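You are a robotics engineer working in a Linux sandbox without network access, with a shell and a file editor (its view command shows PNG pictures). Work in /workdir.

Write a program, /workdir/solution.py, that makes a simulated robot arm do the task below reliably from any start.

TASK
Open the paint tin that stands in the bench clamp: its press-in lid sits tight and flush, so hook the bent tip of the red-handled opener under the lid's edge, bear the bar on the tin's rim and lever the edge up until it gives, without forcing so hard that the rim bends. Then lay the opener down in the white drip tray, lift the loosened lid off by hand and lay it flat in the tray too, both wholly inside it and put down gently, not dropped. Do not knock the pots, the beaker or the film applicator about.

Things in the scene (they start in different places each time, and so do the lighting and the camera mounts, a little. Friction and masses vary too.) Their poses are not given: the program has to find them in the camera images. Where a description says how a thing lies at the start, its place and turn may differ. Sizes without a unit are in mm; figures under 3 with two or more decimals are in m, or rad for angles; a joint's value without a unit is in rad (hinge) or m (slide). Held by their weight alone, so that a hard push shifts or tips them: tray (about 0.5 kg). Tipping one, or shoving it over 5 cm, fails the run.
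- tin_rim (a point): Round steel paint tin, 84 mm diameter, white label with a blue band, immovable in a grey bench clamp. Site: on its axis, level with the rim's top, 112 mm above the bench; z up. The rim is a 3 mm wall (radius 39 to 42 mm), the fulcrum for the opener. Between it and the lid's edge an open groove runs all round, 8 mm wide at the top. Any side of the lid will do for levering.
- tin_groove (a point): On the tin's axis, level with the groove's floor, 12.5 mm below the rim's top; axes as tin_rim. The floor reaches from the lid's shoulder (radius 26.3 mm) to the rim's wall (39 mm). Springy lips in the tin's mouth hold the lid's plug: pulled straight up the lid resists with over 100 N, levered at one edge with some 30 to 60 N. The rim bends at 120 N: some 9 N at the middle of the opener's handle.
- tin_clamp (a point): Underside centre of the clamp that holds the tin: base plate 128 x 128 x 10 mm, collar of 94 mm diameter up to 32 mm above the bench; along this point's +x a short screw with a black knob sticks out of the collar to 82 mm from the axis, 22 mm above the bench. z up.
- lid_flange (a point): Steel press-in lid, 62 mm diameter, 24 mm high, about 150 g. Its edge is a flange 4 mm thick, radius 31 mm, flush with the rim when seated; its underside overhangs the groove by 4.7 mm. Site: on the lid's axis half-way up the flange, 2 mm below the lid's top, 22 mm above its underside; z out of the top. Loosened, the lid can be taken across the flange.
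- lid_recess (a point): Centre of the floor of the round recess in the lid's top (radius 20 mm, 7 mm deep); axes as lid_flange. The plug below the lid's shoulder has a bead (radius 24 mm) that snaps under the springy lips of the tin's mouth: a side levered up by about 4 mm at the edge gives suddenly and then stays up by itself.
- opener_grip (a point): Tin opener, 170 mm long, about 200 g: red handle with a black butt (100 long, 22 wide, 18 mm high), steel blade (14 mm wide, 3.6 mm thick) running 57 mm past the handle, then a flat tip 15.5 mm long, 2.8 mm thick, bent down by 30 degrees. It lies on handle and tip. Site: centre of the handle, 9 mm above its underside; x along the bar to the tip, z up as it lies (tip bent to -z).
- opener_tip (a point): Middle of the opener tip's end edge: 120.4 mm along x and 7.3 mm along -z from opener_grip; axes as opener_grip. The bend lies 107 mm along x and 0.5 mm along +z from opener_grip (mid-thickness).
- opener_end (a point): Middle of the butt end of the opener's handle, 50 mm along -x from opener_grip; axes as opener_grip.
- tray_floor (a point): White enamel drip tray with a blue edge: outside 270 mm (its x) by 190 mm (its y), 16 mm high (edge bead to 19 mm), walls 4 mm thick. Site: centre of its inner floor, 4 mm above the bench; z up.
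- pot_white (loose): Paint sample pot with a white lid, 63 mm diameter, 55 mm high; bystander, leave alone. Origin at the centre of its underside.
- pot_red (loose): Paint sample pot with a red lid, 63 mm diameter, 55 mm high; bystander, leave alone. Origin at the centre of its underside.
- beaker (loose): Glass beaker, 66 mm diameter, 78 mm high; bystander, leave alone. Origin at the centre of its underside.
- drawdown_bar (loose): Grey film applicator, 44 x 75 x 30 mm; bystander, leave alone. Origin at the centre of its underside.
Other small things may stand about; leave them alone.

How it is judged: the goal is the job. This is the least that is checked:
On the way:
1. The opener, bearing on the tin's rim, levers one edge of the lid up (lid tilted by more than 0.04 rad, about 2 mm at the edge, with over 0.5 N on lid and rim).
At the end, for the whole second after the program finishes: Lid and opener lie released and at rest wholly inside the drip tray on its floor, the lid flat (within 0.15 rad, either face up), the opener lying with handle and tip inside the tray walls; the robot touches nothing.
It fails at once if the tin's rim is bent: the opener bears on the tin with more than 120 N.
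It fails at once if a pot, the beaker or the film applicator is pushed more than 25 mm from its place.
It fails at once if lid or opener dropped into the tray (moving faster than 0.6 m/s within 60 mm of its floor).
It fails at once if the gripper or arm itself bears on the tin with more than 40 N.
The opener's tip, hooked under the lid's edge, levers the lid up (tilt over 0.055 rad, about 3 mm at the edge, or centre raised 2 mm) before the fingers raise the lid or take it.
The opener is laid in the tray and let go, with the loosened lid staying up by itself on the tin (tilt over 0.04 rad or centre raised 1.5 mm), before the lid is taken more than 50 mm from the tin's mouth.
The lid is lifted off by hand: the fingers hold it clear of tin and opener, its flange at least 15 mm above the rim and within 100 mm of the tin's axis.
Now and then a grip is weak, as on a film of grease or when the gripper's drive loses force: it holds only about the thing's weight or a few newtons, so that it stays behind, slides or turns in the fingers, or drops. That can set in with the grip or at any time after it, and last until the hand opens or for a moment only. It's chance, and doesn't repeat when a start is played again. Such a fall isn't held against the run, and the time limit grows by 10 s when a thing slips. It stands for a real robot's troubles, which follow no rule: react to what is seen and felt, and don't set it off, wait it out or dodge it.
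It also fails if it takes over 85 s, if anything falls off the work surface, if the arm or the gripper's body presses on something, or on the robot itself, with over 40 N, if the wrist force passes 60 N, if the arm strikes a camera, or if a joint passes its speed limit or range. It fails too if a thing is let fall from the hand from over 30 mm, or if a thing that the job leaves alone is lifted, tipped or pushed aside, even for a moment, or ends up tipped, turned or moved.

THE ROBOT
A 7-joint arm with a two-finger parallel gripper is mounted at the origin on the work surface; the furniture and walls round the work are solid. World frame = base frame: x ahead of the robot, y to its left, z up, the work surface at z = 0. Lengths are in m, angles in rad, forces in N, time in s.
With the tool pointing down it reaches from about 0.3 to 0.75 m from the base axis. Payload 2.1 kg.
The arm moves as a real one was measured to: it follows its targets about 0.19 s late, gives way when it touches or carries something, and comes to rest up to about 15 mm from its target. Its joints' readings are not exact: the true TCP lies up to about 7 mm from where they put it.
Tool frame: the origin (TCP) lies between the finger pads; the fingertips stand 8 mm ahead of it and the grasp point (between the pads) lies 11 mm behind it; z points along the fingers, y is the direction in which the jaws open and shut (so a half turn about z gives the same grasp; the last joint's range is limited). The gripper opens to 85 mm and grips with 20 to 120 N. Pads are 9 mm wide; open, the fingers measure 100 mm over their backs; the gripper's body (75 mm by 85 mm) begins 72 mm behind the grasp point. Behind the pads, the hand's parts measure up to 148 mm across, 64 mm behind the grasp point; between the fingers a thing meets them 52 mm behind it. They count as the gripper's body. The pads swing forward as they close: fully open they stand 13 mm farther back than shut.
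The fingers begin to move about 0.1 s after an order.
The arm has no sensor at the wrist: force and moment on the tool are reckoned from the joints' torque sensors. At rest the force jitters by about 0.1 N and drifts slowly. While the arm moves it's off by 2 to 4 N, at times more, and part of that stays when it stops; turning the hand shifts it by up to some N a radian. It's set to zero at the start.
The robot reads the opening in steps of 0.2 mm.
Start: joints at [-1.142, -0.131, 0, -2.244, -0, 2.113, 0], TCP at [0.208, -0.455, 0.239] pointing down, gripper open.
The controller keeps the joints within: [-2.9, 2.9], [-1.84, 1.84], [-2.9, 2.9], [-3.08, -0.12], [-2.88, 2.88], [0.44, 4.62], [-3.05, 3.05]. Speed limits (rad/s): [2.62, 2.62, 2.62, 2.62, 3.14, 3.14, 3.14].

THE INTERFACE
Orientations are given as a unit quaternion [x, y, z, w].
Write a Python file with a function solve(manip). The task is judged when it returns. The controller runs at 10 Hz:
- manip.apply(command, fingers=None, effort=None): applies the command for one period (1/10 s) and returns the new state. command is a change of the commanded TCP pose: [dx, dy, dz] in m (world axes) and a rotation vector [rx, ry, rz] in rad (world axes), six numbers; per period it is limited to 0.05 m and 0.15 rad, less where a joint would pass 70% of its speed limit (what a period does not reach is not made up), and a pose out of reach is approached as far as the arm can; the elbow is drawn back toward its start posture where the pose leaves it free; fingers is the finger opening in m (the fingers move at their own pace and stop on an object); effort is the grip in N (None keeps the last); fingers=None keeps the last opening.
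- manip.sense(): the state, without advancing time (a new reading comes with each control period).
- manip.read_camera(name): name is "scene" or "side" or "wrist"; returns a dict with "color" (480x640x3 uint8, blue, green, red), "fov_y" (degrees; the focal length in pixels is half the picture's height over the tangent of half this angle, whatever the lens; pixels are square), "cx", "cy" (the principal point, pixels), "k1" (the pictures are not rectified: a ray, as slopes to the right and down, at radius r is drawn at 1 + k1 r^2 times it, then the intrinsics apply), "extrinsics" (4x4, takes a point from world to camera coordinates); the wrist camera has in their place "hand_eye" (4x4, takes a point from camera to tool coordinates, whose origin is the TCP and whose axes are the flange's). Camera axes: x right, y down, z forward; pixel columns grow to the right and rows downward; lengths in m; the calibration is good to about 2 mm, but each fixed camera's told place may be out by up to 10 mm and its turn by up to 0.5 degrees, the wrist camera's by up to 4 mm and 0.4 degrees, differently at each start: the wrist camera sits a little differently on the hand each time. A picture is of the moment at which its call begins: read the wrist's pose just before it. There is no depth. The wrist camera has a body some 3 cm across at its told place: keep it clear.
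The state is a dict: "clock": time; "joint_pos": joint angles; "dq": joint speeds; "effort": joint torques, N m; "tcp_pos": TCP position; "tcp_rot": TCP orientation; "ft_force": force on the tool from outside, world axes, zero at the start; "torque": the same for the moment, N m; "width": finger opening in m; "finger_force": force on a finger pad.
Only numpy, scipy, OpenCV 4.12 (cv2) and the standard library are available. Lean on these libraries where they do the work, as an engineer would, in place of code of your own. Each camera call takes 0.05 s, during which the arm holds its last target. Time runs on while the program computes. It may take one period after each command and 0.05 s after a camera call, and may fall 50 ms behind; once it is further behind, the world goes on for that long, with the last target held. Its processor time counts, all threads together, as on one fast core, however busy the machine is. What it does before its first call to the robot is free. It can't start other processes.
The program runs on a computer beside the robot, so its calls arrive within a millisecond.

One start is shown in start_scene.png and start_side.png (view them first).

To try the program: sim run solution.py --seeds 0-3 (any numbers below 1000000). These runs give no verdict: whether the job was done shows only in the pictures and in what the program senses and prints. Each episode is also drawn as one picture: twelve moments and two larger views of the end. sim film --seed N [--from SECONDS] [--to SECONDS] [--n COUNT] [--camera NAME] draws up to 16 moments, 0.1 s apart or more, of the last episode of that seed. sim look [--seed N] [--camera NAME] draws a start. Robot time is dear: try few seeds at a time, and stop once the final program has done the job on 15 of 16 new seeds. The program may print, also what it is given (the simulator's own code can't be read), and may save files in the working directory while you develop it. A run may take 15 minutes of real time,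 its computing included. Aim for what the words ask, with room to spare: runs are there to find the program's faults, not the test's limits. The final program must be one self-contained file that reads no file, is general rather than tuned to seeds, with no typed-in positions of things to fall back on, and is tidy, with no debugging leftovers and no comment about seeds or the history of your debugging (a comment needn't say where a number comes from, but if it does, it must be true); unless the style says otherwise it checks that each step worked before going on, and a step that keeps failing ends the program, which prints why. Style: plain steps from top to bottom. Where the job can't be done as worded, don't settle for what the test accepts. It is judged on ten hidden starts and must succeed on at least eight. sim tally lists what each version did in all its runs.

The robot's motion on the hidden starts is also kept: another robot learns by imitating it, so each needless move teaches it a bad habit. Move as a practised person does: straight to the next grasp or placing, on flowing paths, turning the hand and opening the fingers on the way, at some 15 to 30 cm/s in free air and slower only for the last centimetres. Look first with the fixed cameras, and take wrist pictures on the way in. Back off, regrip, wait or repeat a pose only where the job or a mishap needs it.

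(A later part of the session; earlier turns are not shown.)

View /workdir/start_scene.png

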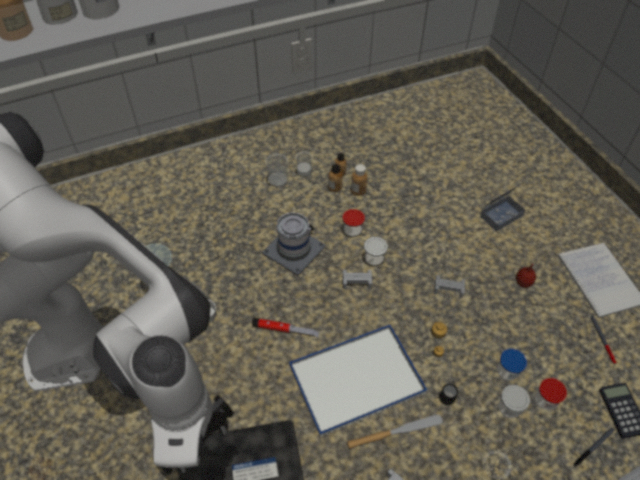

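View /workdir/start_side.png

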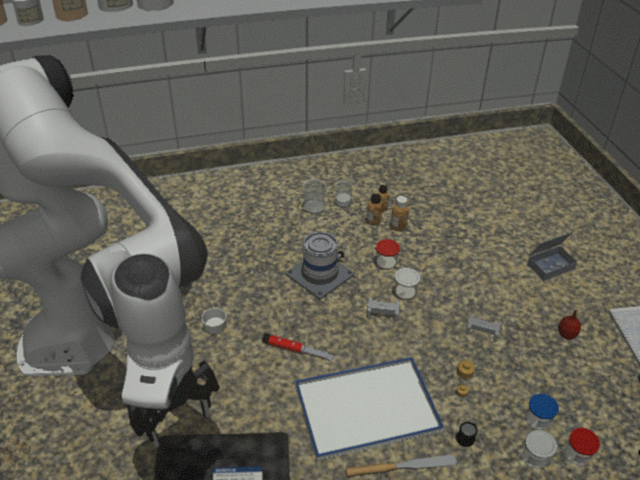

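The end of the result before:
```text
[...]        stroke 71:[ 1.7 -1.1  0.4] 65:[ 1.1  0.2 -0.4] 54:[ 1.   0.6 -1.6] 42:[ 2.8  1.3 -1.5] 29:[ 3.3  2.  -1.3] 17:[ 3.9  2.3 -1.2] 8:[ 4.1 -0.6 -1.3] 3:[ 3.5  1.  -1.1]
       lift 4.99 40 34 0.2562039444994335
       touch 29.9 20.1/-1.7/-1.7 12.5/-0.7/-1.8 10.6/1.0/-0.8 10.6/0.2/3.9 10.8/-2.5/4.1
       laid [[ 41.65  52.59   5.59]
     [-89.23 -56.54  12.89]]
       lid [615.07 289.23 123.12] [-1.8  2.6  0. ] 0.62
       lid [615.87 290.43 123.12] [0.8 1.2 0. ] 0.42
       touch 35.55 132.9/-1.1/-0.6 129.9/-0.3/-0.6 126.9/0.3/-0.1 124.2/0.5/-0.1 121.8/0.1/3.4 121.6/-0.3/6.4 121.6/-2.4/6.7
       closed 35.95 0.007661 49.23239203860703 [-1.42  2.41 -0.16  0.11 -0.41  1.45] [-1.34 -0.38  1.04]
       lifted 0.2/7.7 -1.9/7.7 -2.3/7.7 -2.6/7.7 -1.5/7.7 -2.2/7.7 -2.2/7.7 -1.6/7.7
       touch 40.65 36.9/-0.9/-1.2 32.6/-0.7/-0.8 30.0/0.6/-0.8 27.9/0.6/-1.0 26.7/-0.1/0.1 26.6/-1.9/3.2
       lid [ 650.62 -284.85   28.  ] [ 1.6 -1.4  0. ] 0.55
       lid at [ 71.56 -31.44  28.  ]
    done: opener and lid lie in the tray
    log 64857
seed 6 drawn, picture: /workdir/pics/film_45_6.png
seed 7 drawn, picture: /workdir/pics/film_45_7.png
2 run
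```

```bash
cd /workdir && cp d/run_64857.pkl d/run_q.pkl; python3 z.py q 210,430,0,150,3 7 8 9 10 11; cp m.png m1.png;  python3 z.py 32153 210,430,0,150,3 7 8 12;  python3 -c "
import cv2,numpy as np
cv2.imwrite('m.png',np.vstack([cv2.imread('m1.png'),cv2.imread('m.png')]))"
```

View /workdir/m.png

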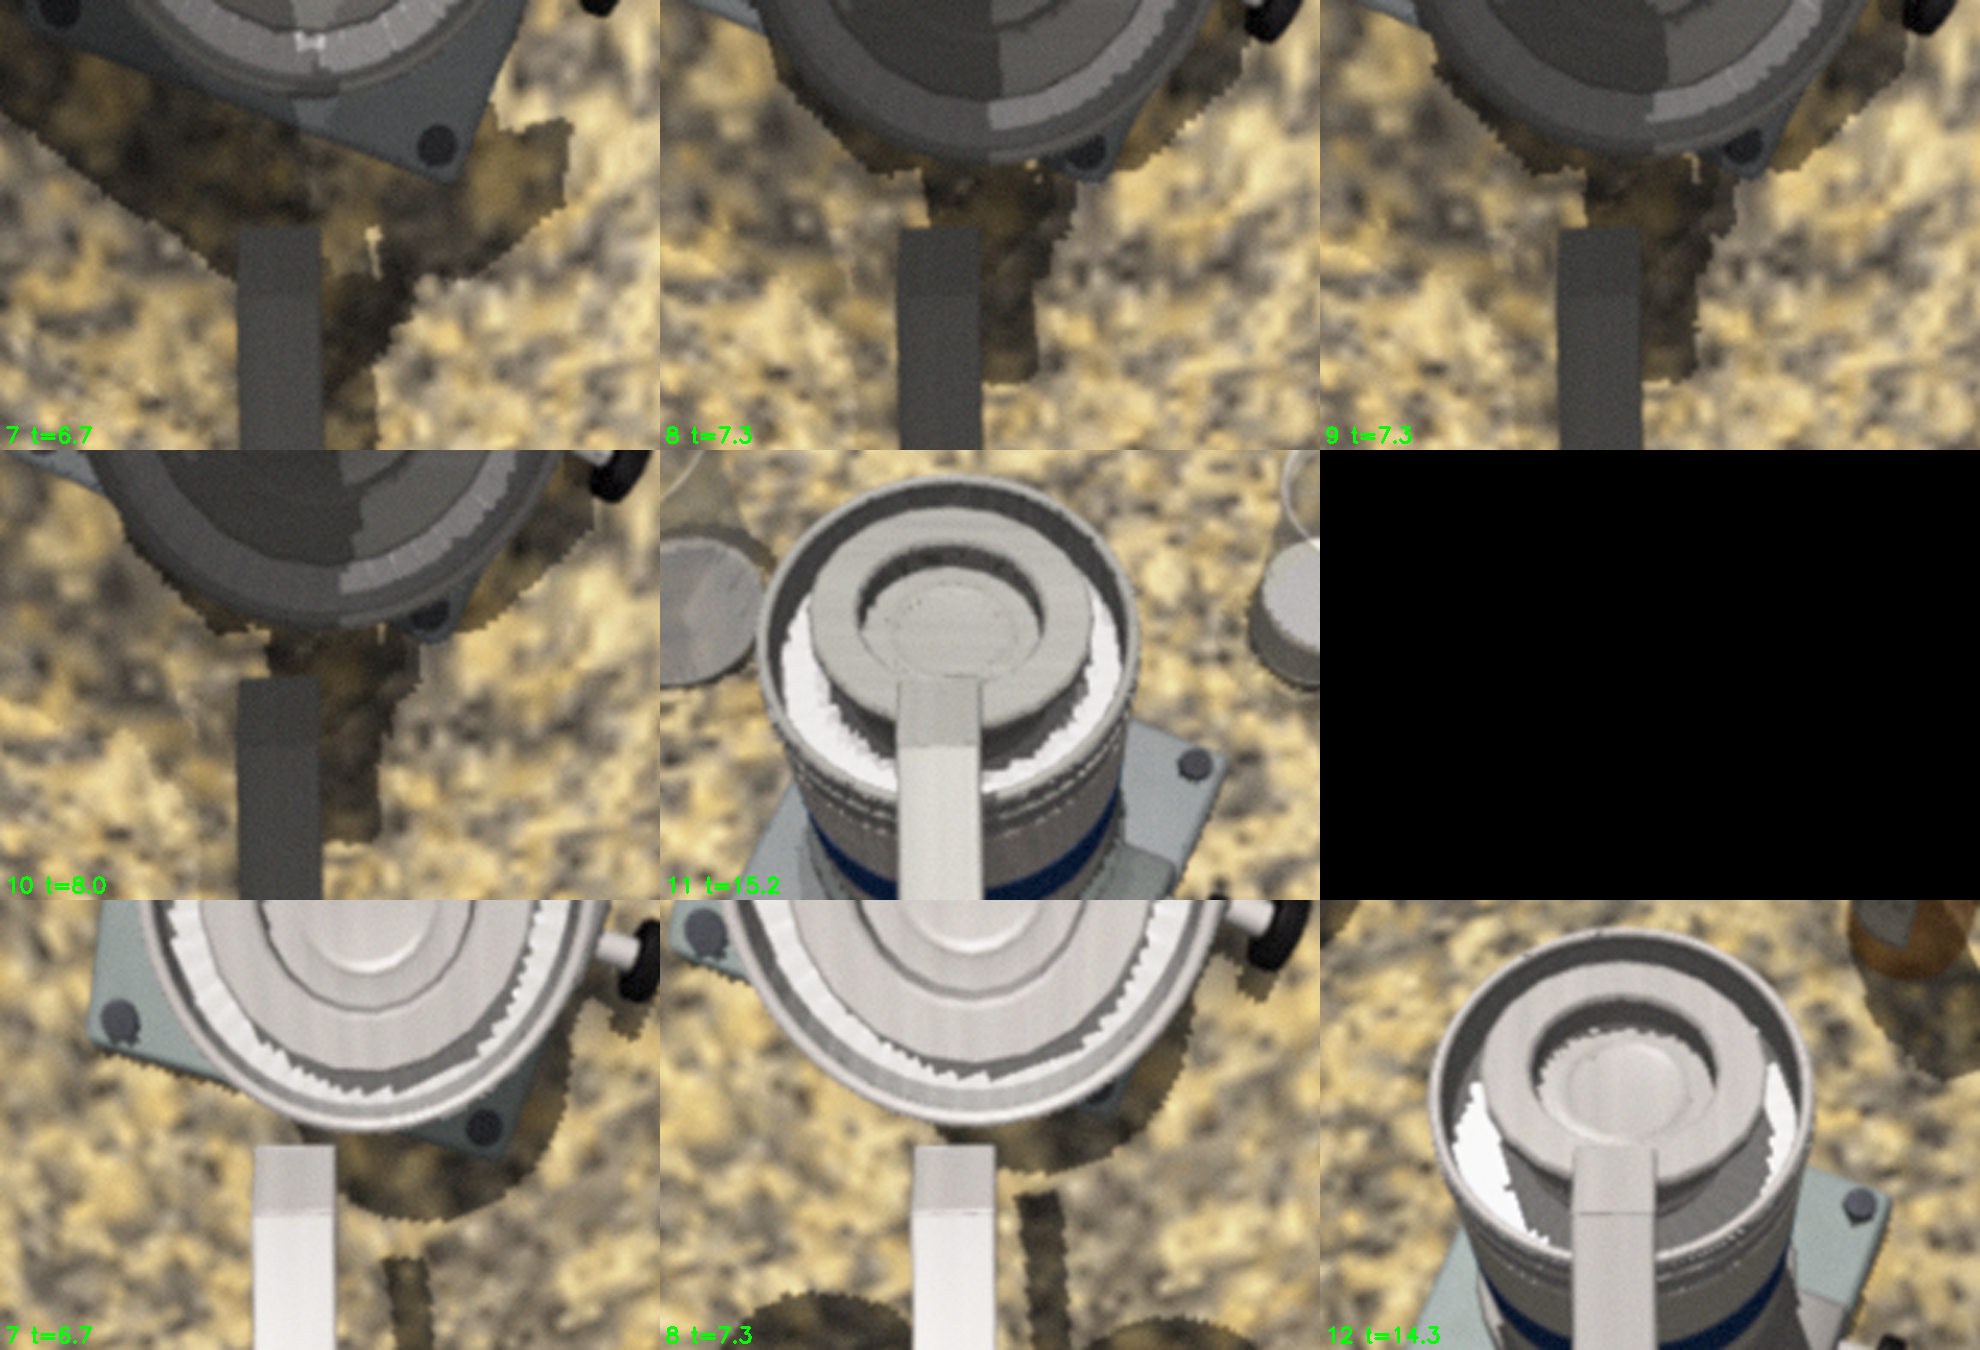

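```bash
cd /workdir && cat > ed.py <<'E'
s=open('dev.py').read()
def rep(a,b):
    global s
    assert s.count(a)==1,(s.count(a),a)
    s=s.replace(a,b)
a=s.index('def locate_tin'); b=s.index('def locate_lid')
s=s[:a]+'''def locate_tin(view, guess, reach):
    """The centre of the rim, from the circles on the tin's top; if most of them show, their size gives the height."""
    centre, _ = spot_circles(view, guess, (RECESS_R, FLANGE_R, RIM_INNER, RIM_OUTER), reach)
    radii = (RECESS_R + 0.0003, FLANGE_R - 0.0003, RIM_INNER + 0.0001)  # as their edges show

    def misfit(x):
        c = np.r_[x, centre[len(x):]]
        return np.linalg.norm(view.on_plane(pixels, c[2]) - c, axis=1) - wanted
    for band in (0.0025, 0.0012):
        edges = [circle_edges(view, centre, r, band, rad(np.arange(0, 360, 5)), 1) for r in radii]
        pixels, wanted = np.vstack(edges), np.repeat(radii, [len(e) for e in edges])
        if len(pixels) < 25:
            return None
        free = 3 if len(pixels) > 130 else 2
        fit = least_squares(misfit, centre[:free], loss="cauchy", f_scale=0.0003, x_scale=0.001, max_nfev=15)
        centre[:free] = fit.x
    print('   tin', centre * 1000, (centre - guess) * 1000, [len(e) for e in edges], np.sum(np.abs(fit.fun) < 0.0004), len(pixels)) #D
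    on_circles = np.sum(np.abs(fit.fun) < 0.0004)
    return centre if on_circles > max(25, 0.55 * len(pixels)) and abs(centre[2] - RIM_Z) < 0.009 else None


'''+s[b:]
open('dev.py','w').write(s)
E
python3 ed.py; cat > q8.py <<'E'
exec(open('dev.py').read()); exec(open('off.py').read())
ims=[]
for k,tin in (('q',[616,286]),('32153',[668.4,148.8]),('43954',[600.2,255.6]),('o',[669.4,134.2]),('927',[548,234.3]),('54769',[620.3,220.6]),('m',[665.6,116.3]),('n',[620.3,220.6]),('p',[548,234.3])):
    log,pics=load(k); W=[p for p in pics if p[0]=='wrist']; m=mount_error(wv(W[0][1],W[0][2])[1])
    tin=np.r_[tin,112]/1000; h=azimuth(tin)+LEVER_SIDE; print('==',k)
    for p in W:
        s=p[1]; R=Rot.from_quat(s['tcp_rot']).as_matrix(); pitch=np.degrees(np.arcsin(R[2,0]))
        if not .012<s['width']<.021 or np.hypot(*(s['tcp_pos']-tin)[:2])>.17 or abs(wrap(azimuth(-R[:,0])-h))>.3: continue
        v=wv(p[1],p[2],m)[0]
        if pitch>12:
            print('%.1f'%s['clock'],end=''); r=locate_tin(v,tin+[.004,-.007,0],.03); 
            if r is None: print('     NONE')
        elif s['tcp_pos'][2]>.115 and pitch<-15:
            print('%.1f z%.0f p%.0f'%(s['clock'],s['tcp_pos'][2]*1000,pitch),end=''); r=lid_lift(v,tin,h)
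            if r is None: print(); continue
            arcs=lambda a,b:h+rad(np.outer([1,-1],np.arange(a,b,2)).ravel())
            im=cv2.resize(v.img,None,fx=3,fy=3,interpolation=cv2.INTER_CUBIC)
            for e in np.vstack([circle_edges(v, tin, FLANGE_R + 0.0015, 0.005, arcs(1, 41), -1),circle_edges(v, tin, FLANGE_R - 0.005, 0.009, arcs(126, 160), -1)]): cv2.circle(im,tuple((e*3+1).astype(int)),2,(0,0,255),-1)
            c=(v.project(tin)*3).astype(int); y=max(c[1]-200,0); im=im[y:y+400,c[0]-240:c[0]+240].copy(); cv2.putText(im,'%s %.1f'%(k,r*1000),(5,20),0,.7,(0,255,0),2); ims.append(im)
while len(ims)%4: ims.append(ims[0]*0)
cv2.imwrite('m.png',np.vstack([np.hstack(ims[i:i+4]) for i in range(0,len(ims),4)]))
E
OMP_NUM_THREADS=1 timeout 200 python3 q8.py
```

View /workdir/m.png

```text
   mount [-0.47 -0.19  1.86] 0.5225581065054143
== q
6.7     NONE
7.3   tin [615.85 284.25 112.  ] [-4.15  5.25  0.  ] [14, 25, 14] 36 53
7.3   tin [615.85 284.22 112.  ] [-4.15  5.22  0.  ] [12, 23, 14] 35 49
8.0   tin [615.7  284.21 112.  ] [-4.3   5.21  0.  ] [17, 26, 16] 41 59
15.2 z133 p-24   lift 11.86 40 34 0.5909758232576605
18.1   tin [616.51 284.42 112.  ] [-3.49  5.42  0.  ] [28, 32, 14] 45 74
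18.8   tin [616.37 284.16 112.  ] [-3.63  5.16  0.  ] [24, 29, 14] 43 67
18.8   tin [616.37 284.18 112.  ] [-3.63  5.18  0.  ] [20, 30, 13] 43 63
19.4   tin [616.43 284.07 112.  ] [-3.57  5.07  0.  ] [25, 33, 16] 47 74
26.6 z134 p-24   lift 20.97 40 34 0.4796192029325585
   mount [-3.9   1.21 -1.  ] 0.5378833794558204
== 32153
6.7   tin [668.29 148.49 112.  ] [-4.11  6.69  0.  ] [34, 25, 36] 75 95
7.3   tin [668.02 147.57 112.  ] [-4.38  5.77  0.  ] [32, 26, 34] 49 92
     NONE
14.3 z133 p-23   lift 11.40 40 34 0.7222016022736931
   mount [-2.79  1.69 -0.54] 0.12389296770351166
== 43954
9.3   tin [599.56 255.37 112.88] [-4.64  6.77  0.88] [60, 51, 47] 141 158
10.0   tin [600.23 255.64 113.22] [-3.97  7.04  1.22] [64, 52, 48] 158 164
13.8 z128 p-19   lift 5.67 40 34 0.2877255545123986
17.0 z135 p-38   lift 12.02 40 34 0.9552086656109195
   mount [ 0.24  0.93 -3.23] 0.04388000482225607
== o
7.1   tin [669.39 134.17 111.69] [-4.01  6.97 -0.31] [56, 49, 46] 149 151
10.8 z128 p-19   lift 6.97 40 34 0.4193275865744146
14.1 z133 p-39   lift 9.99 40 34 0.7541140107884675
   mount [-0.53  1.64  3.09] 0.628467170452609
== 927
8.1   tin [547.38 234.07 111.54] [-4.62  6.77 -0.46] [58, 50, 46] 147 154
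8.7   tin [548.05 234.35 111.04] [-3.95  7.05 -0.96] [55, 47, 46] 138 148
28.5   tin [548.97 236.22 114.38] [-3.03  8.92  2.38] [50, 44, 33] 99 127
35.5 z133 p-39   lift 16.89 40 34 1.1964200417855508
   mount [-0.44  0.37  0.33] 0.13585496024421673
== 54769
7.1   tin [620.2  220.49 112.  ] [-4.1   6.89  0.  ] [39, 45, 19] 87 103
   mount [-2.42 -2.17  0.69] 0.16710340316558359
== m
9.7   tin [665.09 115.88 111.89] [-4.51  6.58 -0.11] [72, 53, 48] 167 173
25.8   tin [665.06 115.89 111.89] [-4.54  6.59 -0.11] [72, 53, 50] 165 175
26.4   tin [665.42 116.1  112.4 ] [-4.18  6.8   0.4 ] [69, 48, 47] 141 164
28.6   tin [665.68 116.31 112.36] [-3.92  7.01  0.36] [71, 54, 45] 144 170
29.3   tin [665.66 116.39 112.19] [-3.94  7.09  0.19] [70, 50, 44] 127 164
33.1 z126 p-19   lift 6.48 40 34 0.34025711062902686
36.3 z134 p-37   lift 8.95 40 34 0.3265413692415276
   mount [-0.44  0.37  0.33] 0.13585496024421673
== n
7.1   tin [620.19 220.46 112.  ] [-4.11  6.86  0.  ] [41, 45, 18] 83 104
16.7 z155 p-24   lift 7.19 30 20 0.5216989679550054
30.7   tin [620.   220.22 112.  ] [-4.3   6.62  0.  ] [41, 43, 22] 83 106
34.5 z129 p-19   lift 5.65 40 34 0.17895958644175217
37.7 z133 p-39   lift 9.54 40 34 0.5839422297570368
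73.5   tin [619.38 219.91 112.  ] [-4.92  6.31  0.  ] [47, 50, 17] 58 114
     NONE
77.2 z128 p-19   lift -7.58 39 34 0.40793478877703543
80.5 z132 p-39   lift 10.72 40 34 0.7538748513135508
   mount [-0.53  1.64  3.09] 0.628467170452609
== p
8.1   tin [547.38 234.08 111.48] [-4.62  6.78 -0.52] [57, 49, 46] 138 152
8.7   tin [548.03 234.32 110.83] [-3.97  7.02 -1.17] [54, 48, 46] 138 148
12.4 z127 p-19   lift 6.85 40 34 0.3256507304373151
19.6 z165 p-22   lift 14.96 29 23 0.17851752220496633
21.4   tin [548.9  235.75 112.  ] [-3.1   8.45  0.  ] [22, 37, 36] 57 95
24.2   tin [548.88 235.24 112.  ] [-3.12  7.94  0.  ] [34, 40, 38] 58 112
     NONE
24.9   tin [548.86 235.51 112.  ] [-3.14  8.21  0.  ] [35, 38, 38] 53 111
     NONE
27.7   tin [548.79 235.25 112.  ] [-3.21  7.95  0.  ] [34, 41, 39] 54 114
     NONE
28.4   tin [548.73 235.48 112.  ] [-3.27  8.18  0.  ] [32, 39, 37] 58 108
     NONE
43.8   tin [548.91 236.25 114.57] [-3.09  8.95  2.57] [48, 44, 32] 92 124
47.2 z135 p-19   lift 16.31 40 34 0.3996899315831942
50.5 z141 p-39   lift 19.66 40 34 0.7185224167147817
```

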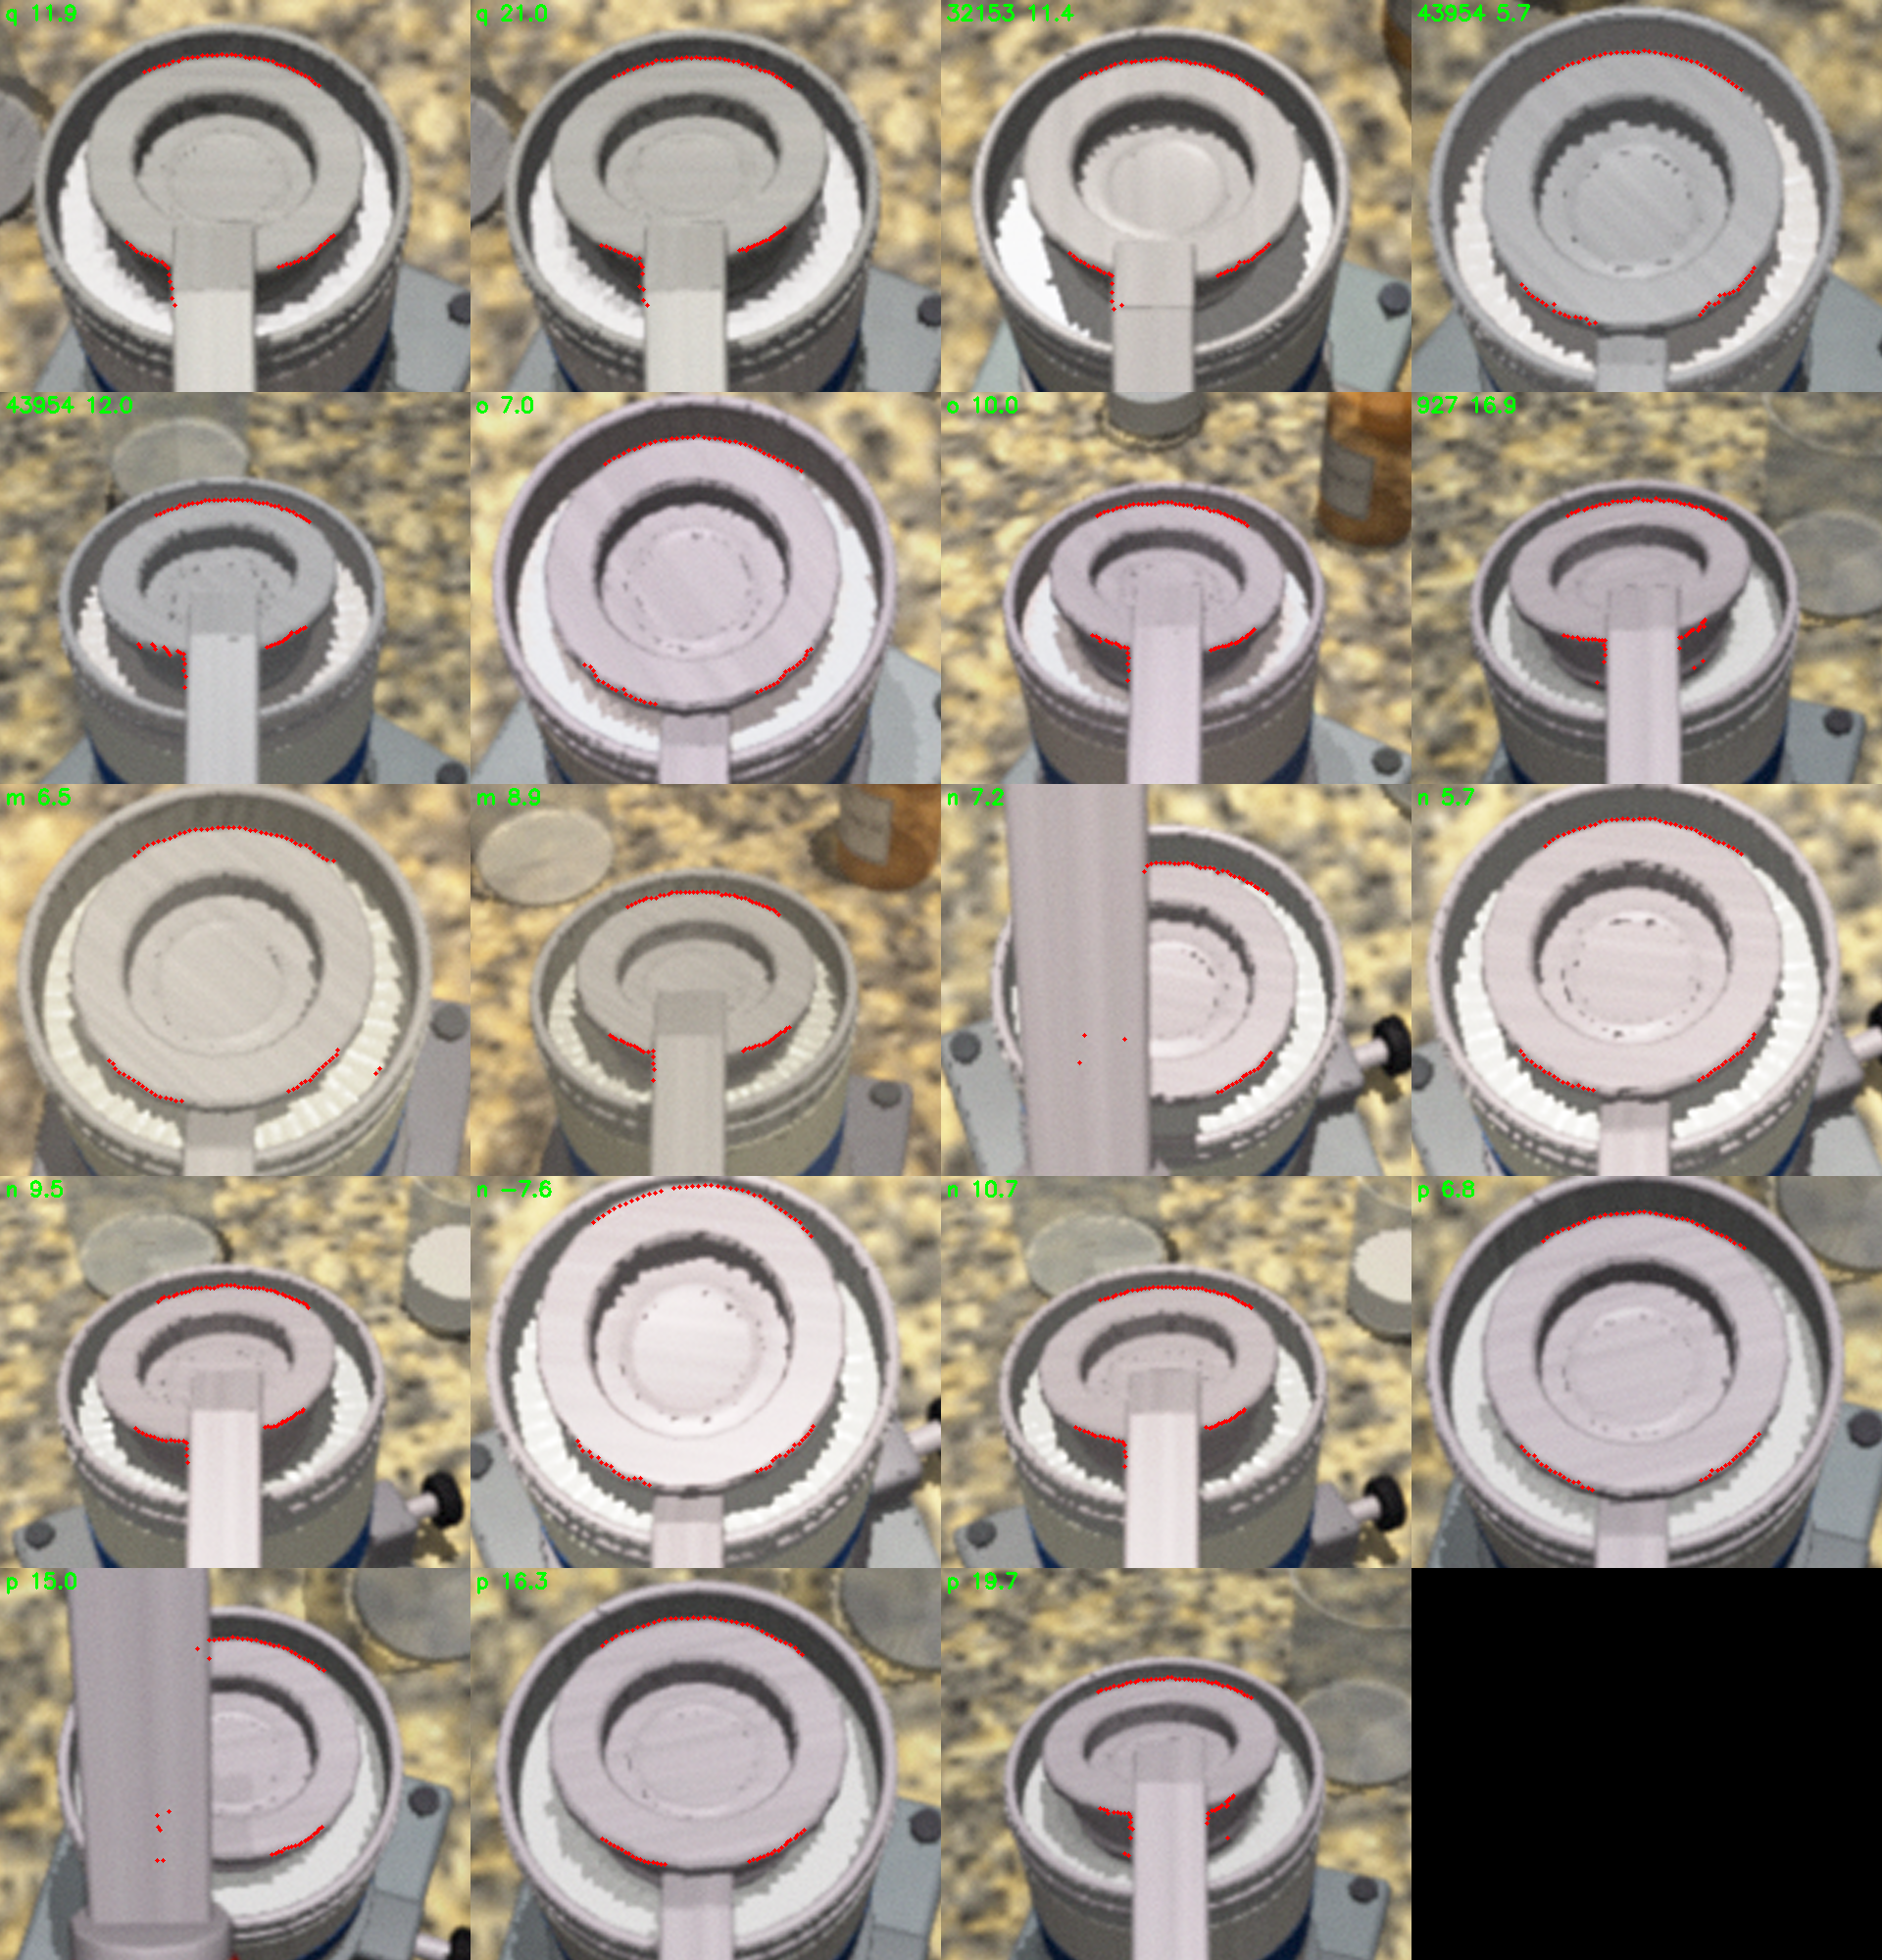

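```bash
cd /workdir && cat > ed.py <<'E'
s=open('dev.py').read()
def rep(a,b):
    global s
    assert s.count(a)==1,(s.count(a),a)
    s=s.replace(a,b)
rep("arcs(126, 160)","arcs(122, 154)")
rep("0.55 * len(pixels)","0.42 * len(pixels)")
a=s.index('    radius = ENTRY_R\n'); b=s.index('        touched = arm.lower(0.028')
s=s[:a]+'''    radius, pitch = ENTRY_R, ENTRY_PITCH - lean_of(hold)
    for _ in range(TRIES):
        seen = locate_tin(look_holding(arm, hold)[0], tin, 0.03)
        if seen is None:
            arm.move(0.6, aim_tip(hold, tin, heading, radius, 0.02), pitch=pitch)
            arm.run(0.3)
            continue
        tin = seen
        arm.move(0.9, aim_tip(hold, tin, heading, radius, 0.012), pitch=pitch)
        arm.run(0.55)
        closer = locate_tin(look_holding(arm, hold)[0], tin, 0.008)
        tin = tin if closer is None else closer
        arm.move(0.6, aim_tip(hold, tin, heading, radius, 0.008))
'''+s[b:]
rep("radius, 0.02), heading, arm.goal[4])","radius, 0.02), heading, pitch)")
rep('raise Slipped("the tip is not where it was measured")','raise Slipped("its tip does not find the groove")')
open('dev.py','w').write(s)
E
python3 ed.py; grep -v '#D' dev.py > solution.py; python3 -c "import ast;ast.parse(open('solution.py').read())"; awk 'length>120{print FILENAME": "FNR}' solution.py; wc -l solution.py; sed -n '/the steps$/,$p' solution.py
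```

```text
989 solution.py
# ---------------------------------------------------------------- the steps

def sightings(find, views):
    return [thing for thing in map(find, views) if thing is not None]


def survey(views):
    """Tin, tray and opener, averaged over the fixed cameras that agree on them."""
    def seen(name, find):
        found = sightings(find, views)
        if not found:
            raise Failed(f"the fixed cameras do not show the {name}")
        return found

    def mean(points):
        return np.mean([p for p in points if np.linalg.norm(p - points[0]) < 0.05], axis=0)
    trays, openers = seen("tray", find_tray), seen("opener", find_opener)
    return (mean(seen("tin", find_tin)), trays[0]._replace(centre=mean([t.centre for t in trays])),
            openers[0]._replace(origin=mean([o.origin for o in openers])))


def above_opener(opener, tin):
    """Place, heading and pitch from which the hand comes down on the lying opener."""
    heading = within_wrist_range(opener.heading, opener.origin)
    near_tin = np.hypot(*(opener.origin - 0.035 * along(heading) - tin)[:2]) < 0.1
    near_base = np.hypot(*opener.origin[:2]) < 0.6 and np.cos(heading - azimuth(opener.origin)) > 0.6
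    lean = SMALL_LEAN if near_tin or near_base else LEAN
    return opener.origin + 0.08 * UP - 0.02 * along(heading), heading, -lean


def approach_opener(arm, opener, tin):
    """Go straight from the start to above the opener, checking the wrist camera's mount on the way."""
    place, heading, pitch = above_opener(opener, tin)
    arm.move(arm.duration(place, heading, pitch), place, heading, pitch)
    for time_left in (1.05, 0.85, 0.65):
        arm.run(time_left)
        shift = mount_error(arm.look()[1])
        if shift is not None:
            arm.mount = shift
            return


def reach_for_opener(arm, opener):
    """Come down round the handle, aiming by wrist pictures; returns the opener's pose."""
    located = False
    for time_left, duration in ((0.55, 1.1), (0.7, 0.5)):
        arm.run(time_left)
        pose = locate_lying(arm.look()[0], opener)
        arm.fingers = 0.045
        if pose is not None:
            opener, located = pose, True
        elif not located:
            arm.run()
            opener = find_opener(arm.look()[0]) or opener
        turn = np.clip(arm.goal[3] + wrap(opener.heading - arm.goal[3]) - azimuth(opener.origin), *WRIST_RANGE)
        arm.move(duration, on_opener(opener, GRIP), azimuth(opener.origin) + turn)
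    arm.run(0.25)
    return opener


def grip_opener(arm, opener):
    """Close on the handle of the lying opener; returns the hold."""
    arm.close(100, (0.008, 0.03), weight=2.1)
    R = hand_rot(0, arm.goal[4]).T @ bar_rot(0, opener.pitch)
    view = arm.look()[1]
    origin = -R @ GRIP
    return Hold(origin, R, find_rivets(view, view.project(origin + RIVETS @ R.T)))


def has_shifted(view, hold, tolerance):
    """Whether the rivets have moved by more than tolerance pixels since the hold was taken."""
    if hold.rivets is None:
        return False
    rivets = find_rivets(view, hold.rivets)
    return rivets is None or np.abs(rivets - hold.rivets).max() > tolerance


def look_holding(arm, hold, tolerance=1.1):
    views = arm.look()
    if has_shifted(views[1], hold, tolerance):
        raise Slipped("it moved in the fingers")
    return views


def aim_tip(hold, tin, heading, radius, height):
    """The TCP's place for the tip to be at that radius and height of the tin, ready to enter the groove."""
    R = hand_rot(heading, ENTRY_PITCH - lean_of(hold))
    return tin - radius * along(heading) + height * UP - R @ in_hand(hold, TIP)


def carry_to_tin(arm, hold, tin, heading):
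    """Bring the tip over the groove, measuring the hold on the way."""
    if hold.rivets is None:
        raise Failed("the opener does not lie with its rivets up, so it cannot be used")
    arm.travel(aim_tip(hold, tin, heading, ENTRY_R, 0.03), heading, ENTRY_PITCH - lean_of(hold))
    views = []
    for pause in (0.5, 0.3, 0.3):
        arm.wait(pause)
        views.append(look_holding(arm, hold, 3.0)[1])
    hold = locate_held(views, hold._replace(rivets=find_rivets(views[-1], hold.rivets)))
    arm.run(0.5)
    return hold


def hook_tip(arm, hold, tin, heading):
    """Lower the tip into the groove until it feels the floor; returns the tin's place and the fulcrum."""
    radius, pitch = ENTRY_R, ENTRY_PITCH - lean_of(hold)
    for _ in range(TRIES):
        seen = locate_tin(look_holding(arm, hold)[0], tin, 0.03)
        if seen is None:
            arm.move(0.6, aim_tip(hold, tin, heading, radius, 0.02), pitch=pitch)
            arm.run(0.3)
            continue
        tin = seen
        arm.move(0.9, aim_tip(hold, tin, heading, radius, 0.012), pitch=pitch)
        arm.run(0.55)
        closer = locate_tin(look_holding(arm, hold)[0], tin, 0.008)
        tin = tin if closer is None else closer
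        arm.move(0.6, aim_tip(hold, tin, heading, radius, 0.008))
        touched = arm.lower(0.028, aside=0.002 * along(heading))
        p, R = arm.tcp
        tip, heel = p + in_hand(hold, np.array([TIP, HEEL])) @ R.T
        tip_radius = np.hypot(*(tip - tin)[:2])
        if touched and -0.017 < tip[2] - tin[2] < -0.006 and tip_radius < RIM_INNER:
            return tin, at_height(tin - FULCRUM_R * along(heading), heel[2])
        print("the tip missed the groove")
        radius += 0.0015 if tip_radius < (FLANGE_R + RIM_INNER) / 2 else -0.0015
        arm.travel(aim_tip(hold, tin, heading, radius, 0.02), heading, pitch)
        arm.run(0.3)
    raise Slipped("its tip does not find the groove")


def lever(arm, hold, fulcrum):
    """Turn the opener about the rim until its tip is level.

    The heel is steered a little beyond the fulcrum, so that the arm's give keeps the tip under the lid.
    """
    arm.steer_by(in_hand(hold, HEEL))
    arm.move(0.7, fulcrum)
    arm.move(0.8 + (ENTRY_PITCH - END_PITCH) / rad(22), fulcrum + 0.003 * along(arm.goal[3]) - 0.001 * UP,
             pitch=END_PITCH - lean_of(hold))
    forces = []
    while arm.left() > 0.15:
        arm.tick()
        forces = forces[-8:] + [np.array(arm.state["ft_force"])]  # recent ones only: they drift as the hand turns
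        if np.linalg.norm(forces[-1] - np.mean(forces[:3], axis=0)) > 9:
            raise Failed("the lid does not give to a force that the rim can bear")


def withdraw(arm, hold, tin):
    """Draw the tip out from under the lid and rise; returns whether the lid stays up."""
    heading = arm.goal[3]
    arm.move(0.7, arm.goal[:3] - 0.02 * along(heading) + 0.003 * UP)
    arm.move(1.1, arm.goal[:3] + 0.05 * UP, pitch=rad(-10) - lean_of(hold), delay=0.45)
    arm.run(0.4)
    for _ in range(3):
        lift = lid_lift(arm.look()[0], tin, heading)
        if lift is not None:
            return lift > 0.0035
        arm.tick()
    return False


def loosen_lid(arm, hold, tin):
    """Hook, lever and withdraw until the lid stays up; returns the hold and the tin's place."""
    heading = azimuth(tin) + LEVER_SIDE
    hold = carry_to_tin(arm, hold, tin, heading)
    for _ in range(3):
        tin, fulcrum = hook_tip(arm, hold, tin, heading)
        lever(arm, hold, fulcrum)
        if withdraw(arm, hold, tin):
            return hold, tin
        print("the lid did not stay up")
        arm.run(0.1)
        arm.steer_by(np.zeros(3))
        arm.travel(aim_tip(hold, tin, heading, ENTRY_R, 0.03), heading, ENTRY_PITCH - lean_of(hold))
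        arm.run(0.3)
    raise Failed("the lid does not stay up")


def lay_opener(arm, hold, spot, shifted=False):
    """Lay the opener down at the pose spot. One that has shifted in the fingers is let turn flat as it lands."""
    lean = lean_of(hold)
    heading = within_wrist_range(spot.heading, spot.origin)
    place = spot.origin + hand_rot(heading, -lean) @ (arm.point - hold.origin)
    if not shifted:
        arm.travel(place + 0.008 * UP, heading, -lean)
        arm.wait(0.8)
        shifted = has_shifted(arm.look()[1], hold, 3.0)
        if shifted:
            arm.brake()
    if shifted:
        height = min(0.11, max(arm.goal[2] - place[2], 0.01))
        arm.travel(place + height * UP, heading, -lean)
        arm.run(0.55)
        arm.effort = 20
        touched = arm.lower(height + 0.008, speed=0.06, force=8.0, give=0.004)
    else:
        touched = arm.lower(0.02)
    if not (touched or shifted):
        raise Failed("the opener finds nothing to lie on")
    arm.open(0.045)


def step_back(arm):
    """Take the arm out of the fixed cameras' way."""
    arm.travel(arm.home[:3], arm.home[3], arm.home[4])
    arm.run(0.1)
    return fixed_views(arm.manip)


def find_opener_again(arm):
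    """Rise and look for an opener that was dropped or put down after a slip."""
    arm.open(0.045)
    arm.move(0.9, at_height(arm.goal, max(arm.goal[2], 0.16)))
    arm.run(0.1)
    found = sightings(find_opener, [arm.look()[0]] + fixed_views(arm.manip)) or sightings(find_opener, step_back(arm))
    if not found:
        raise Failed("the opener is nowhere to be seen")
    return found[0]


def lies_in_tray(opener, tray):
    return opener is not None and in_tray(tray, on_opener(opener, np.array([TIP, BUTT])), 0.01)


def open_tin(arm, opener, tin, tray):
    """Take the opener, loosen the lid, lay the opener in the tray; returns tin, tray and opener as last seen."""
    loosened = False
    for attempt in range(TRIES):
        seen = reach_for_opener(arm, opener)
        if attempt == 0:  # the wrist camera's sight of the opener shows how far the fixed cameras are out
            shift = at_height(seen.origin - opener.origin, 0)
            tin, tray = tin + shift, tray._replace(centre=tray.centre + shift)
        spot = Pose(tray.centre + bar_rot(tray.turn, 0) @ OPENER_SPOT + (TRAY_FLOOR_Z + HANDLE_Z) * UP,
                    tray.turn + rad(38), 0.0)
        hold = None
        try:
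            hold = grip_opener(arm, seen)
            if loosened or seen.pitch < rad(-8):  # it has only to be laid flat in the tray
                arm.move(0.9, at_height(arm.goal[:3] - 0.02 * along(seen.heading), 0.15))
                arm.run(0.55)
            else:
                hold, tin = loosen_lid(arm, hold, tin)
                loosened = True
            lay_opener(arm, hold, spot)
            arm.move(1.0, at_height(arm.goal, RIM_Z + 0.06))
            arm.wait(0.4)
            opener = locate_lying(arm.look()[0], spot) or find_opener_again(arm)
        except Slipped as why:
            print("the opener slipped:", why)
            opener = recover_opener(arm, hold if arm.least_width else None, seen, spot)
        if loosened and lies_in_tray(opener, tray):
            return tin, tray, opener
        arm.travel(*above_opener(opener, tin), over=RIM_Z + 0.05)
    raise Failed("the opener keeps slipping")


def recover_opener(arm, hold, source, spot):
    """After a slip: if the opener is still in the hand, put it down where it came from or in the tray. Find it."""
    try:
        arm.brake()
        if hold is not None:
            arm.steer_by(np.zeros(3))
            if np.hypot(*(arm.goal[:3] - source.origin)[:2]) < 0.04 and arm.goal[2] < RIM_Z:
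                spot = source
            else:
                arm.move(0.7, arm.goal[:3] + 0.04 * UP)
                arm.run(0.4)
            lay_opener(arm, hold, spot, shifted=True)
    except Slipped:
        arm.brake()
    return find_opener_again(arm)


def sight_lid(arm, guess, either_face):
    """On the way in, the lid's place from a wrist picture."""
    arm.run(0.4)
    for _ in range(3):
        seen = locate_lid(arm.look()[0], guess, 0.025, either_face)
        if seen is not None:
            return seen
        arm.wait(0.2)
    raise Failed("the lid is nowhere to be seen")


def pinch_lid(arm, tin, side, clearance):
    """Take the lid by its levered edge (side 1) or the opposite one (-1); the outer finger feels for the rim."""
    heading = azimuth(tin) + LEVER_SIDE
    lid, to_edge = tin + 0.005 * UP, -side * PINCH_R * along(heading)
    arm.travel(lid + to_edge + 0.06 * UP, heading + np.pi / 2, 0.0, over=RIM_Z + 0.06)
    arm.fingers = 0.030
    lid = sight_lid(arm, lid, either_face=False)
    arm.move(1.0, lid + to_edge + clearance * UP)
    arm.run(0.55)
    closer = locate_lid(arm.look()[0], lid, 0.005)
    if closer is not None:
        arm.move(0.4, closer + to_edge + clearance * UP)
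    arm.lower(clearance + 0.006)
    arm.move(0.3, arm.goal[:3] + 0.002 * UP)
    arm.close(50, (0.004, 0.016), weight=1.6)
    arm.steer_by(PINCHED_TOP * [1, side, 1])


def span_lid(arm, lid, tin):
    """Take a fallen lid, whichever face is up, right across, the fingers side-on to the tin."""
    arm.travel(lid + 0.08 * UP, within_wrist_range(azimuth(tin - lid), lid), 0.0, over=RIM_Z + 0.06)
    arm.fingers = 0.085
    lid = sight_lid(arm, lid, either_face=True)
    arm.move(1.1, at_height(lid, 0.014))
    arm.run(0.15)
    arm.close(80, (0.038, 0.063), weight=1.6)
    arm.steer_by(SPANNED_TOP)


def lift_lid(arm):
    """Draw the lid straight up until it is clear of the tin."""
    arm.move(0.7 + (RIM_Z + 0.06 - arm.goal[2]) / 0.2, at_height(arm.goal, RIM_Z + 0.06))
    while arm.left() > 0.45 or arm.error[2] > 0.012:
        arm.tick()
        if arm.state["ft_force"][2] < -25 or arm.left() < -1:
            arm.open(arm.state["width"] + 0.015)
            raise Slipped("it would not come off")


def lid_spot(tray, opener):
    """A place in the tray for the lid, clear of the opener."""
    spots = [tray.centre + bar_rot(tray.turn, 0) @ (LID_SPOT * [sx, sy, 1]) for sx in (1, -1.8, 1.8) for sy in (1, -1)]
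    roomy = [spot for spot in spots if gap_to_opener(spot, opener) > 0.06]
    return at_height(roomy[0] if roomy else max(spots, key=lambda spot: gap_to_opener(spot, opener)),
                     TRAY_FLOOR_Z + LID_HEIGHT)


def gap_to_opener(place, opener):
    return np.linalg.norm((on_opener(opener, np.linspace(BUTT, TIP, 18)) - place)[:, :2], axis=1).min()


def lay_lid(arm, spot, tilt):
    """Lay the lid, which has that tilt in the hand, flat at spot and rise; returns where it is then seen."""
    arm.travel(spot + 0.009 * UP, azimuth(spot) + LEVER_SIDE + np.pi / 2, 0.0, -tilt)
    if not arm.lower(0.024):
        raise Failed("the lid finds nothing to lie on")
    arm.open(arm.state["width"] + 0.02)
    arm.move(0.8, arm.goal[:3] + 0.08 * UP)
    arm.run(0.2)
    return locate_lid(arm.look()[0], spot, 0.025, either_face=True)


def side_left_up(arm, tin):
    """After a slip: rise and look at the tin. Which side of the lid stands up, or 0 if it is not seen there."""
    arm.brake()
    arm.open(max(arm.state["width"], 0.030))
    arm.move(0.7, at_height(arm.goal, max(arm.goal[2], RIM_Z + 0.06)))
    arm.run(0.3)
    near = np.hypot(*(arm.goal[:3] - tin)[:2]) < 0.14
    lid = locate_lid(arm.look()[0], tin + 0.005 * UP, 0.012) if near else None
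    if lid is None:
        return 0
    return 1 if (lid - tin) @ along(azimuth(tin) + LEVER_SIDE) > 0.0005 else -1  # it leans away from that side


def find_fallen_lid(arm, first_views, opener):
    """A new patch on whose place both fixed cameras agree and that is not the opener."""
    one, other = map(new_patches, first_views, step_back(arm))
    for lid in ((a + b) / 2 for a in one for b in other if np.linalg.norm(a - b) < 0.03):
        if gap_to_opener(lid, opener) > 0.025:
            return at_height(lid, LID_HEIGHT)
    return None


def take_lid_to_tray(arm, tin, tray, opener, first_views):
    """Lift the loosened lid off and lay it flat in the tray; False if neither edge stands up to be taken."""
    spot = lid_spot(tray, opener)
    lid, side, misses = None, 1, 0  # lid stays None while it is on the tin
    for attempt in range(TRIES + 2):
        gripped = False
        try:
            if lid is None:
                pinch_lid(arm, tin, side, 0.024 if attempt else 0.012)
            else:
                span_lid(arm, lid, tin)
            gripped = True
            lift_lid(arm)
            lid = lay_lid(arm, spot, side * LID_TILT if lid is None else 0.0)
        except Slipped as why:
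            print("the lid slipped:", why)
            raised, lid = side_left_up(arm, tin), None
            if raised:
                side, misses = (raised, 0) if gripped else (-side, misses + 1)
                if misses == 2:
                    return False
                continue
        if lid is None:
            lid = find_fallen_lid(arm, first_views, opener)
        elif in_tray(tray, lid, FLANGE_R + 0.005) and gap_to_opener(lid, opener) > FLANGE_R + 0.012:
            return True
    raise Failed("the lid could not be brought to the tray")


def solve(manip):
    try:
        views = fixed_views(manip)
        tin, tray, opener = survey(views)
        arm = Arm(manip)
        approach_opener(arm, opener, tin)
        for _ in range(2):
            tin, tray, opener = open_tin(arm, opener, tin, tray)
            if take_lid_to_tray(arm, tin, tray, opener, views):
                print("done: opener and lid lie in the tray")
                return
            print("the lid has snapped shut again")
            arm.travel(*above_opener(opener, tin), over=RIM_Z + 0.05)
        raise Failed("the lid will not come off the tin")
    except Failed as why:
        print("stopped:", why)
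```

```bash
cd /workdir && sed -i 's/print("the lid has snapped shut again")/print("neither edge of the lid stands up: levering again")/' dev.py && grep -v '#D' dev.py > solution.py; grep -E '^(def|class) ' solution.py | sed 's/(.*//' | sort | uniq -d; python3 - <<'E'
import ast,re
s=open('solution.py').read()
t=ast.parse(s)
names=set()
for n in ast.walk(t):
    if isinstance(n,ast.FunctionDef): names.add(n.name)
for n in t.body:
    if isinstance(n,ast.Assign):
        for x in ast.walk(n.targets[0]):
            if isinstance(x,ast.Name): names.add(x.id)
print([n for n in names if len(re.findall(r'\b'+n+r'\b',s))<2])
E
sed -n 1,62p solution.py; sim run solution.py --seeds 100-103
```

```text
[]
"""Lever a paint tin open with the opener, then lay opener and lid in the drip tray.

Read solve() at the end first. Above it stand, in order: the things' shapes, seeing, moving, the steps.
A heading is the direction the opener's tip points in (in the hand: the wrist camera's side);
a positive pitch dips that end and a positive roll lifts the left side.
"""
from collections import namedtuple

import cv2
import numpy as np
from scipy.ndimage import gaussian_filter1d
from scipy.optimize import least_squares
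from scipy.spatial.transform import Rotation as Rot

cv2.setNumThreads(1)
rad = np.radians
UP = np.array([0.0, 0.0, 1.0])
TRIES = 4

# Tin, lid and tray.
RIM_Z, BAND_Z = 0.112, 0.068
RIM_OUTER, RIM_INNER, FLANGE_R, BEAD_R, RECESS_R = 0.042, 0.039, 0.031, 0.024, 0.020
LID_HEIGHT = 0.024
TRAY_FLOOR_Z, TRAY_INSIDE = 0.004, np.array([0.131, 0.091])
OPENER_SPOT, LID_SPOT = np.array([-0.055, -0.020, 0.0]), np.array([0.070, -0.030, 0.0])  # in the tray's axes

# The opener, in the axes of opener_grip.
TIP_DIR, TIP_NORMAL = np.array([0.866, 0.0, -0.5]), np.array([0.5, 0.0, 0.866])
TIP, BUTT = np.array([0.1204, 0.0, -0.0073]), np.array([-0.050, 0.0, 0.0])
TIP_EDGE = TIP + 0.0014 * TIP_NORMAL
HEEL = TIP - 0.0115 * TIP_DIR - 0.0014 * TIP_NORMAL  # the point that bears on the rim
RIVETS = np.array([[0.028, 0.0, 0.0093], [-0.006, 0.0, 0.0093]])
GRIP = np.array([0.011, 0.0, 0.002])
HANDLE_Z = 0.009

# Levering. The hand leans back from the tip, so that its camera looks straight down into the groove.
LEAN, SMALL_LEAN = rad(25), rad(10)
LEVER_SIDE = rad(60)  # heading, from the line robot-tin: the wrist has room for the whole stroke
ENTRY_PITCH, END_PITCH = rad(42), rad(-27)
ENTRY_R, FULCRUM_R = 0.0353, 0.0382

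# The loosened lid is pinched at its raised edge, one finger in the recess: its other sides barely clear the rim.
PINCH_R, LID_TILT = 0.025, rad(8)
PINCHED_TOP, SPANNED_TOP = np.array([0.0, -0.025, 0.008]), np.array([0.0, 0.0, -0.011])  # its centre, in tool axes

Pose = namedtuple("Pose", "origin heading pitch")  # the opener in the world
Hold = namedtuple("Hold", "origin R rivets")  # the opener in tool axes, and its rivets' pixels
Tray = namedtuple("Tray", "centre turn")


class Failed(Exception):
    """A step cannot be made to work."""


class Slipped(Exception):
    """The thing in the hand has moved in it or left it."""


def along(heading):
    return np.array([np.cos(heading), np.sin(heading), 0.0])


seed 100: ran (26.75 s)
  peaks (forces smoothed over 0.04 s; joint_speed as a share of its limit): {'wrist_N': 11.13, 'joint_speed': 0.45}
  printed:
    the opener slipped: it left the fingers
    stopped: the hand has run into something
seed 101: ran (28.75 s)
  peaks (forces smoothed over 0.04 s; joint_speed as a share of its limit): {'wrist_N': 15.04, 'joint_speed': 0.57}
  printed:
    done: opener and lid lie in the tray
seed 102: ran (30.65 s)
  peaks (forces smoothed over 0.04 s; joint_speed as a share of its limit): {'wrist_N': 18.3, 'joint_speed': 0.48}
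  printed:
    done: opener and lid lie in the tray
seed 103: ran (31.15 s)
  peaks (forces smoothed over 0.04 s; joint_speed as a share of its limit): {'wrist_N': 12.98, 'joint_speed': 0.44}
  printed:
    done: opener and lid lie in the tray
seed 100 drawn, picture: /workdir/pics/film_49_100.png
seed 101 drawn, picture: /workdir/pics/film_49_101.png
seed 102 drawn, picture: /workdir/pics/film_49_102.png
seed 103 drawn, picture: /workdir/pics/film_49_103.png
4 run
```

View /workdir/pics/film_49_100.png

```bash
cd /workdir && sim film --seed 100 --from 11 --to 26.7 --n 16 --camera wrist
```

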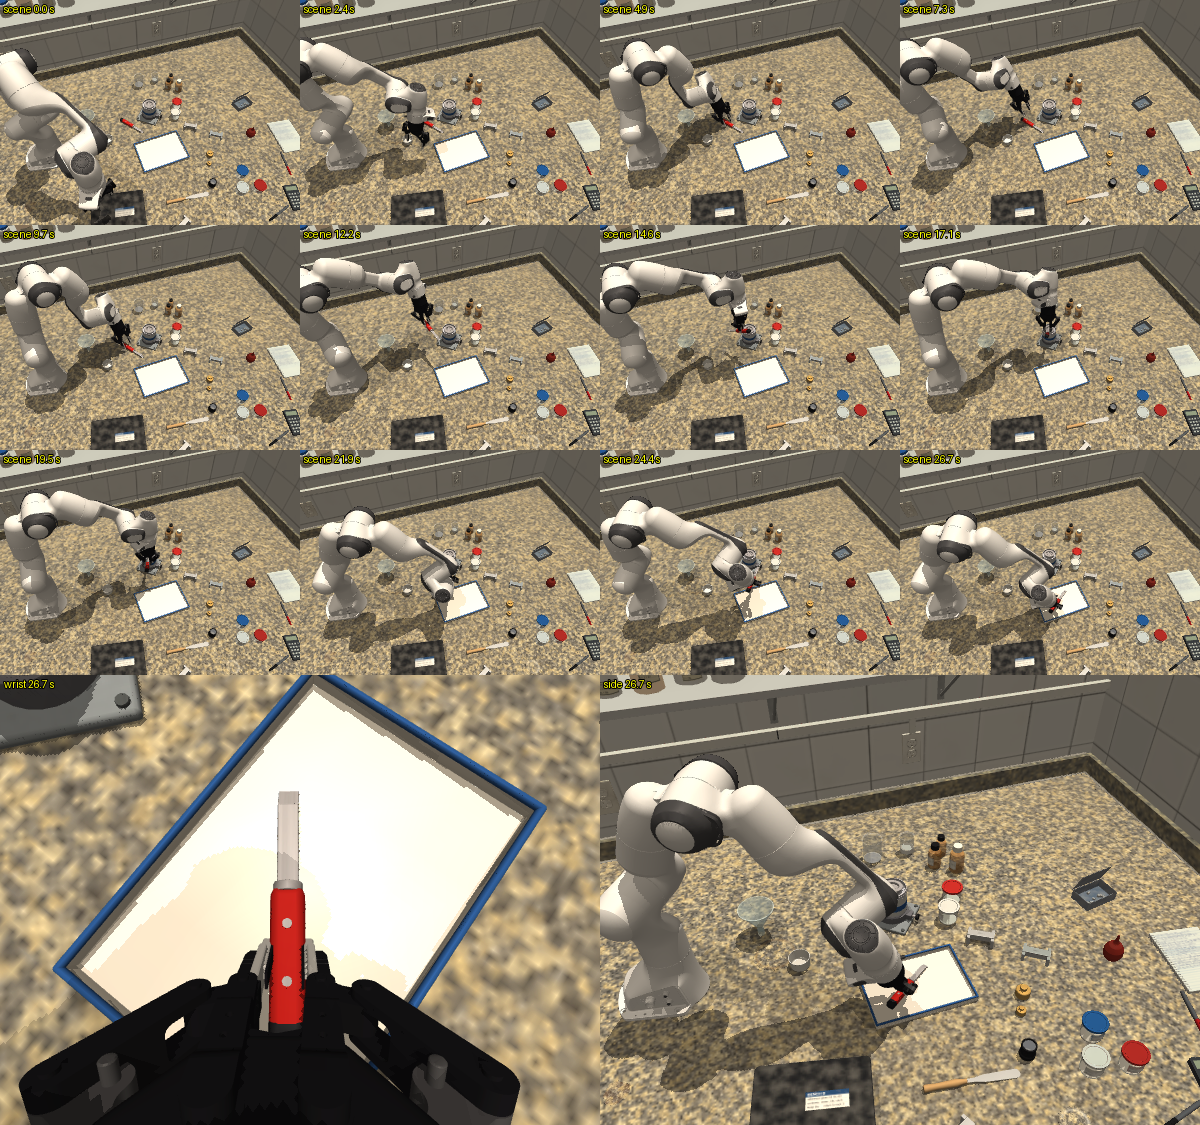

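```text
picture: /workdir/pics/part_5_100.png
```

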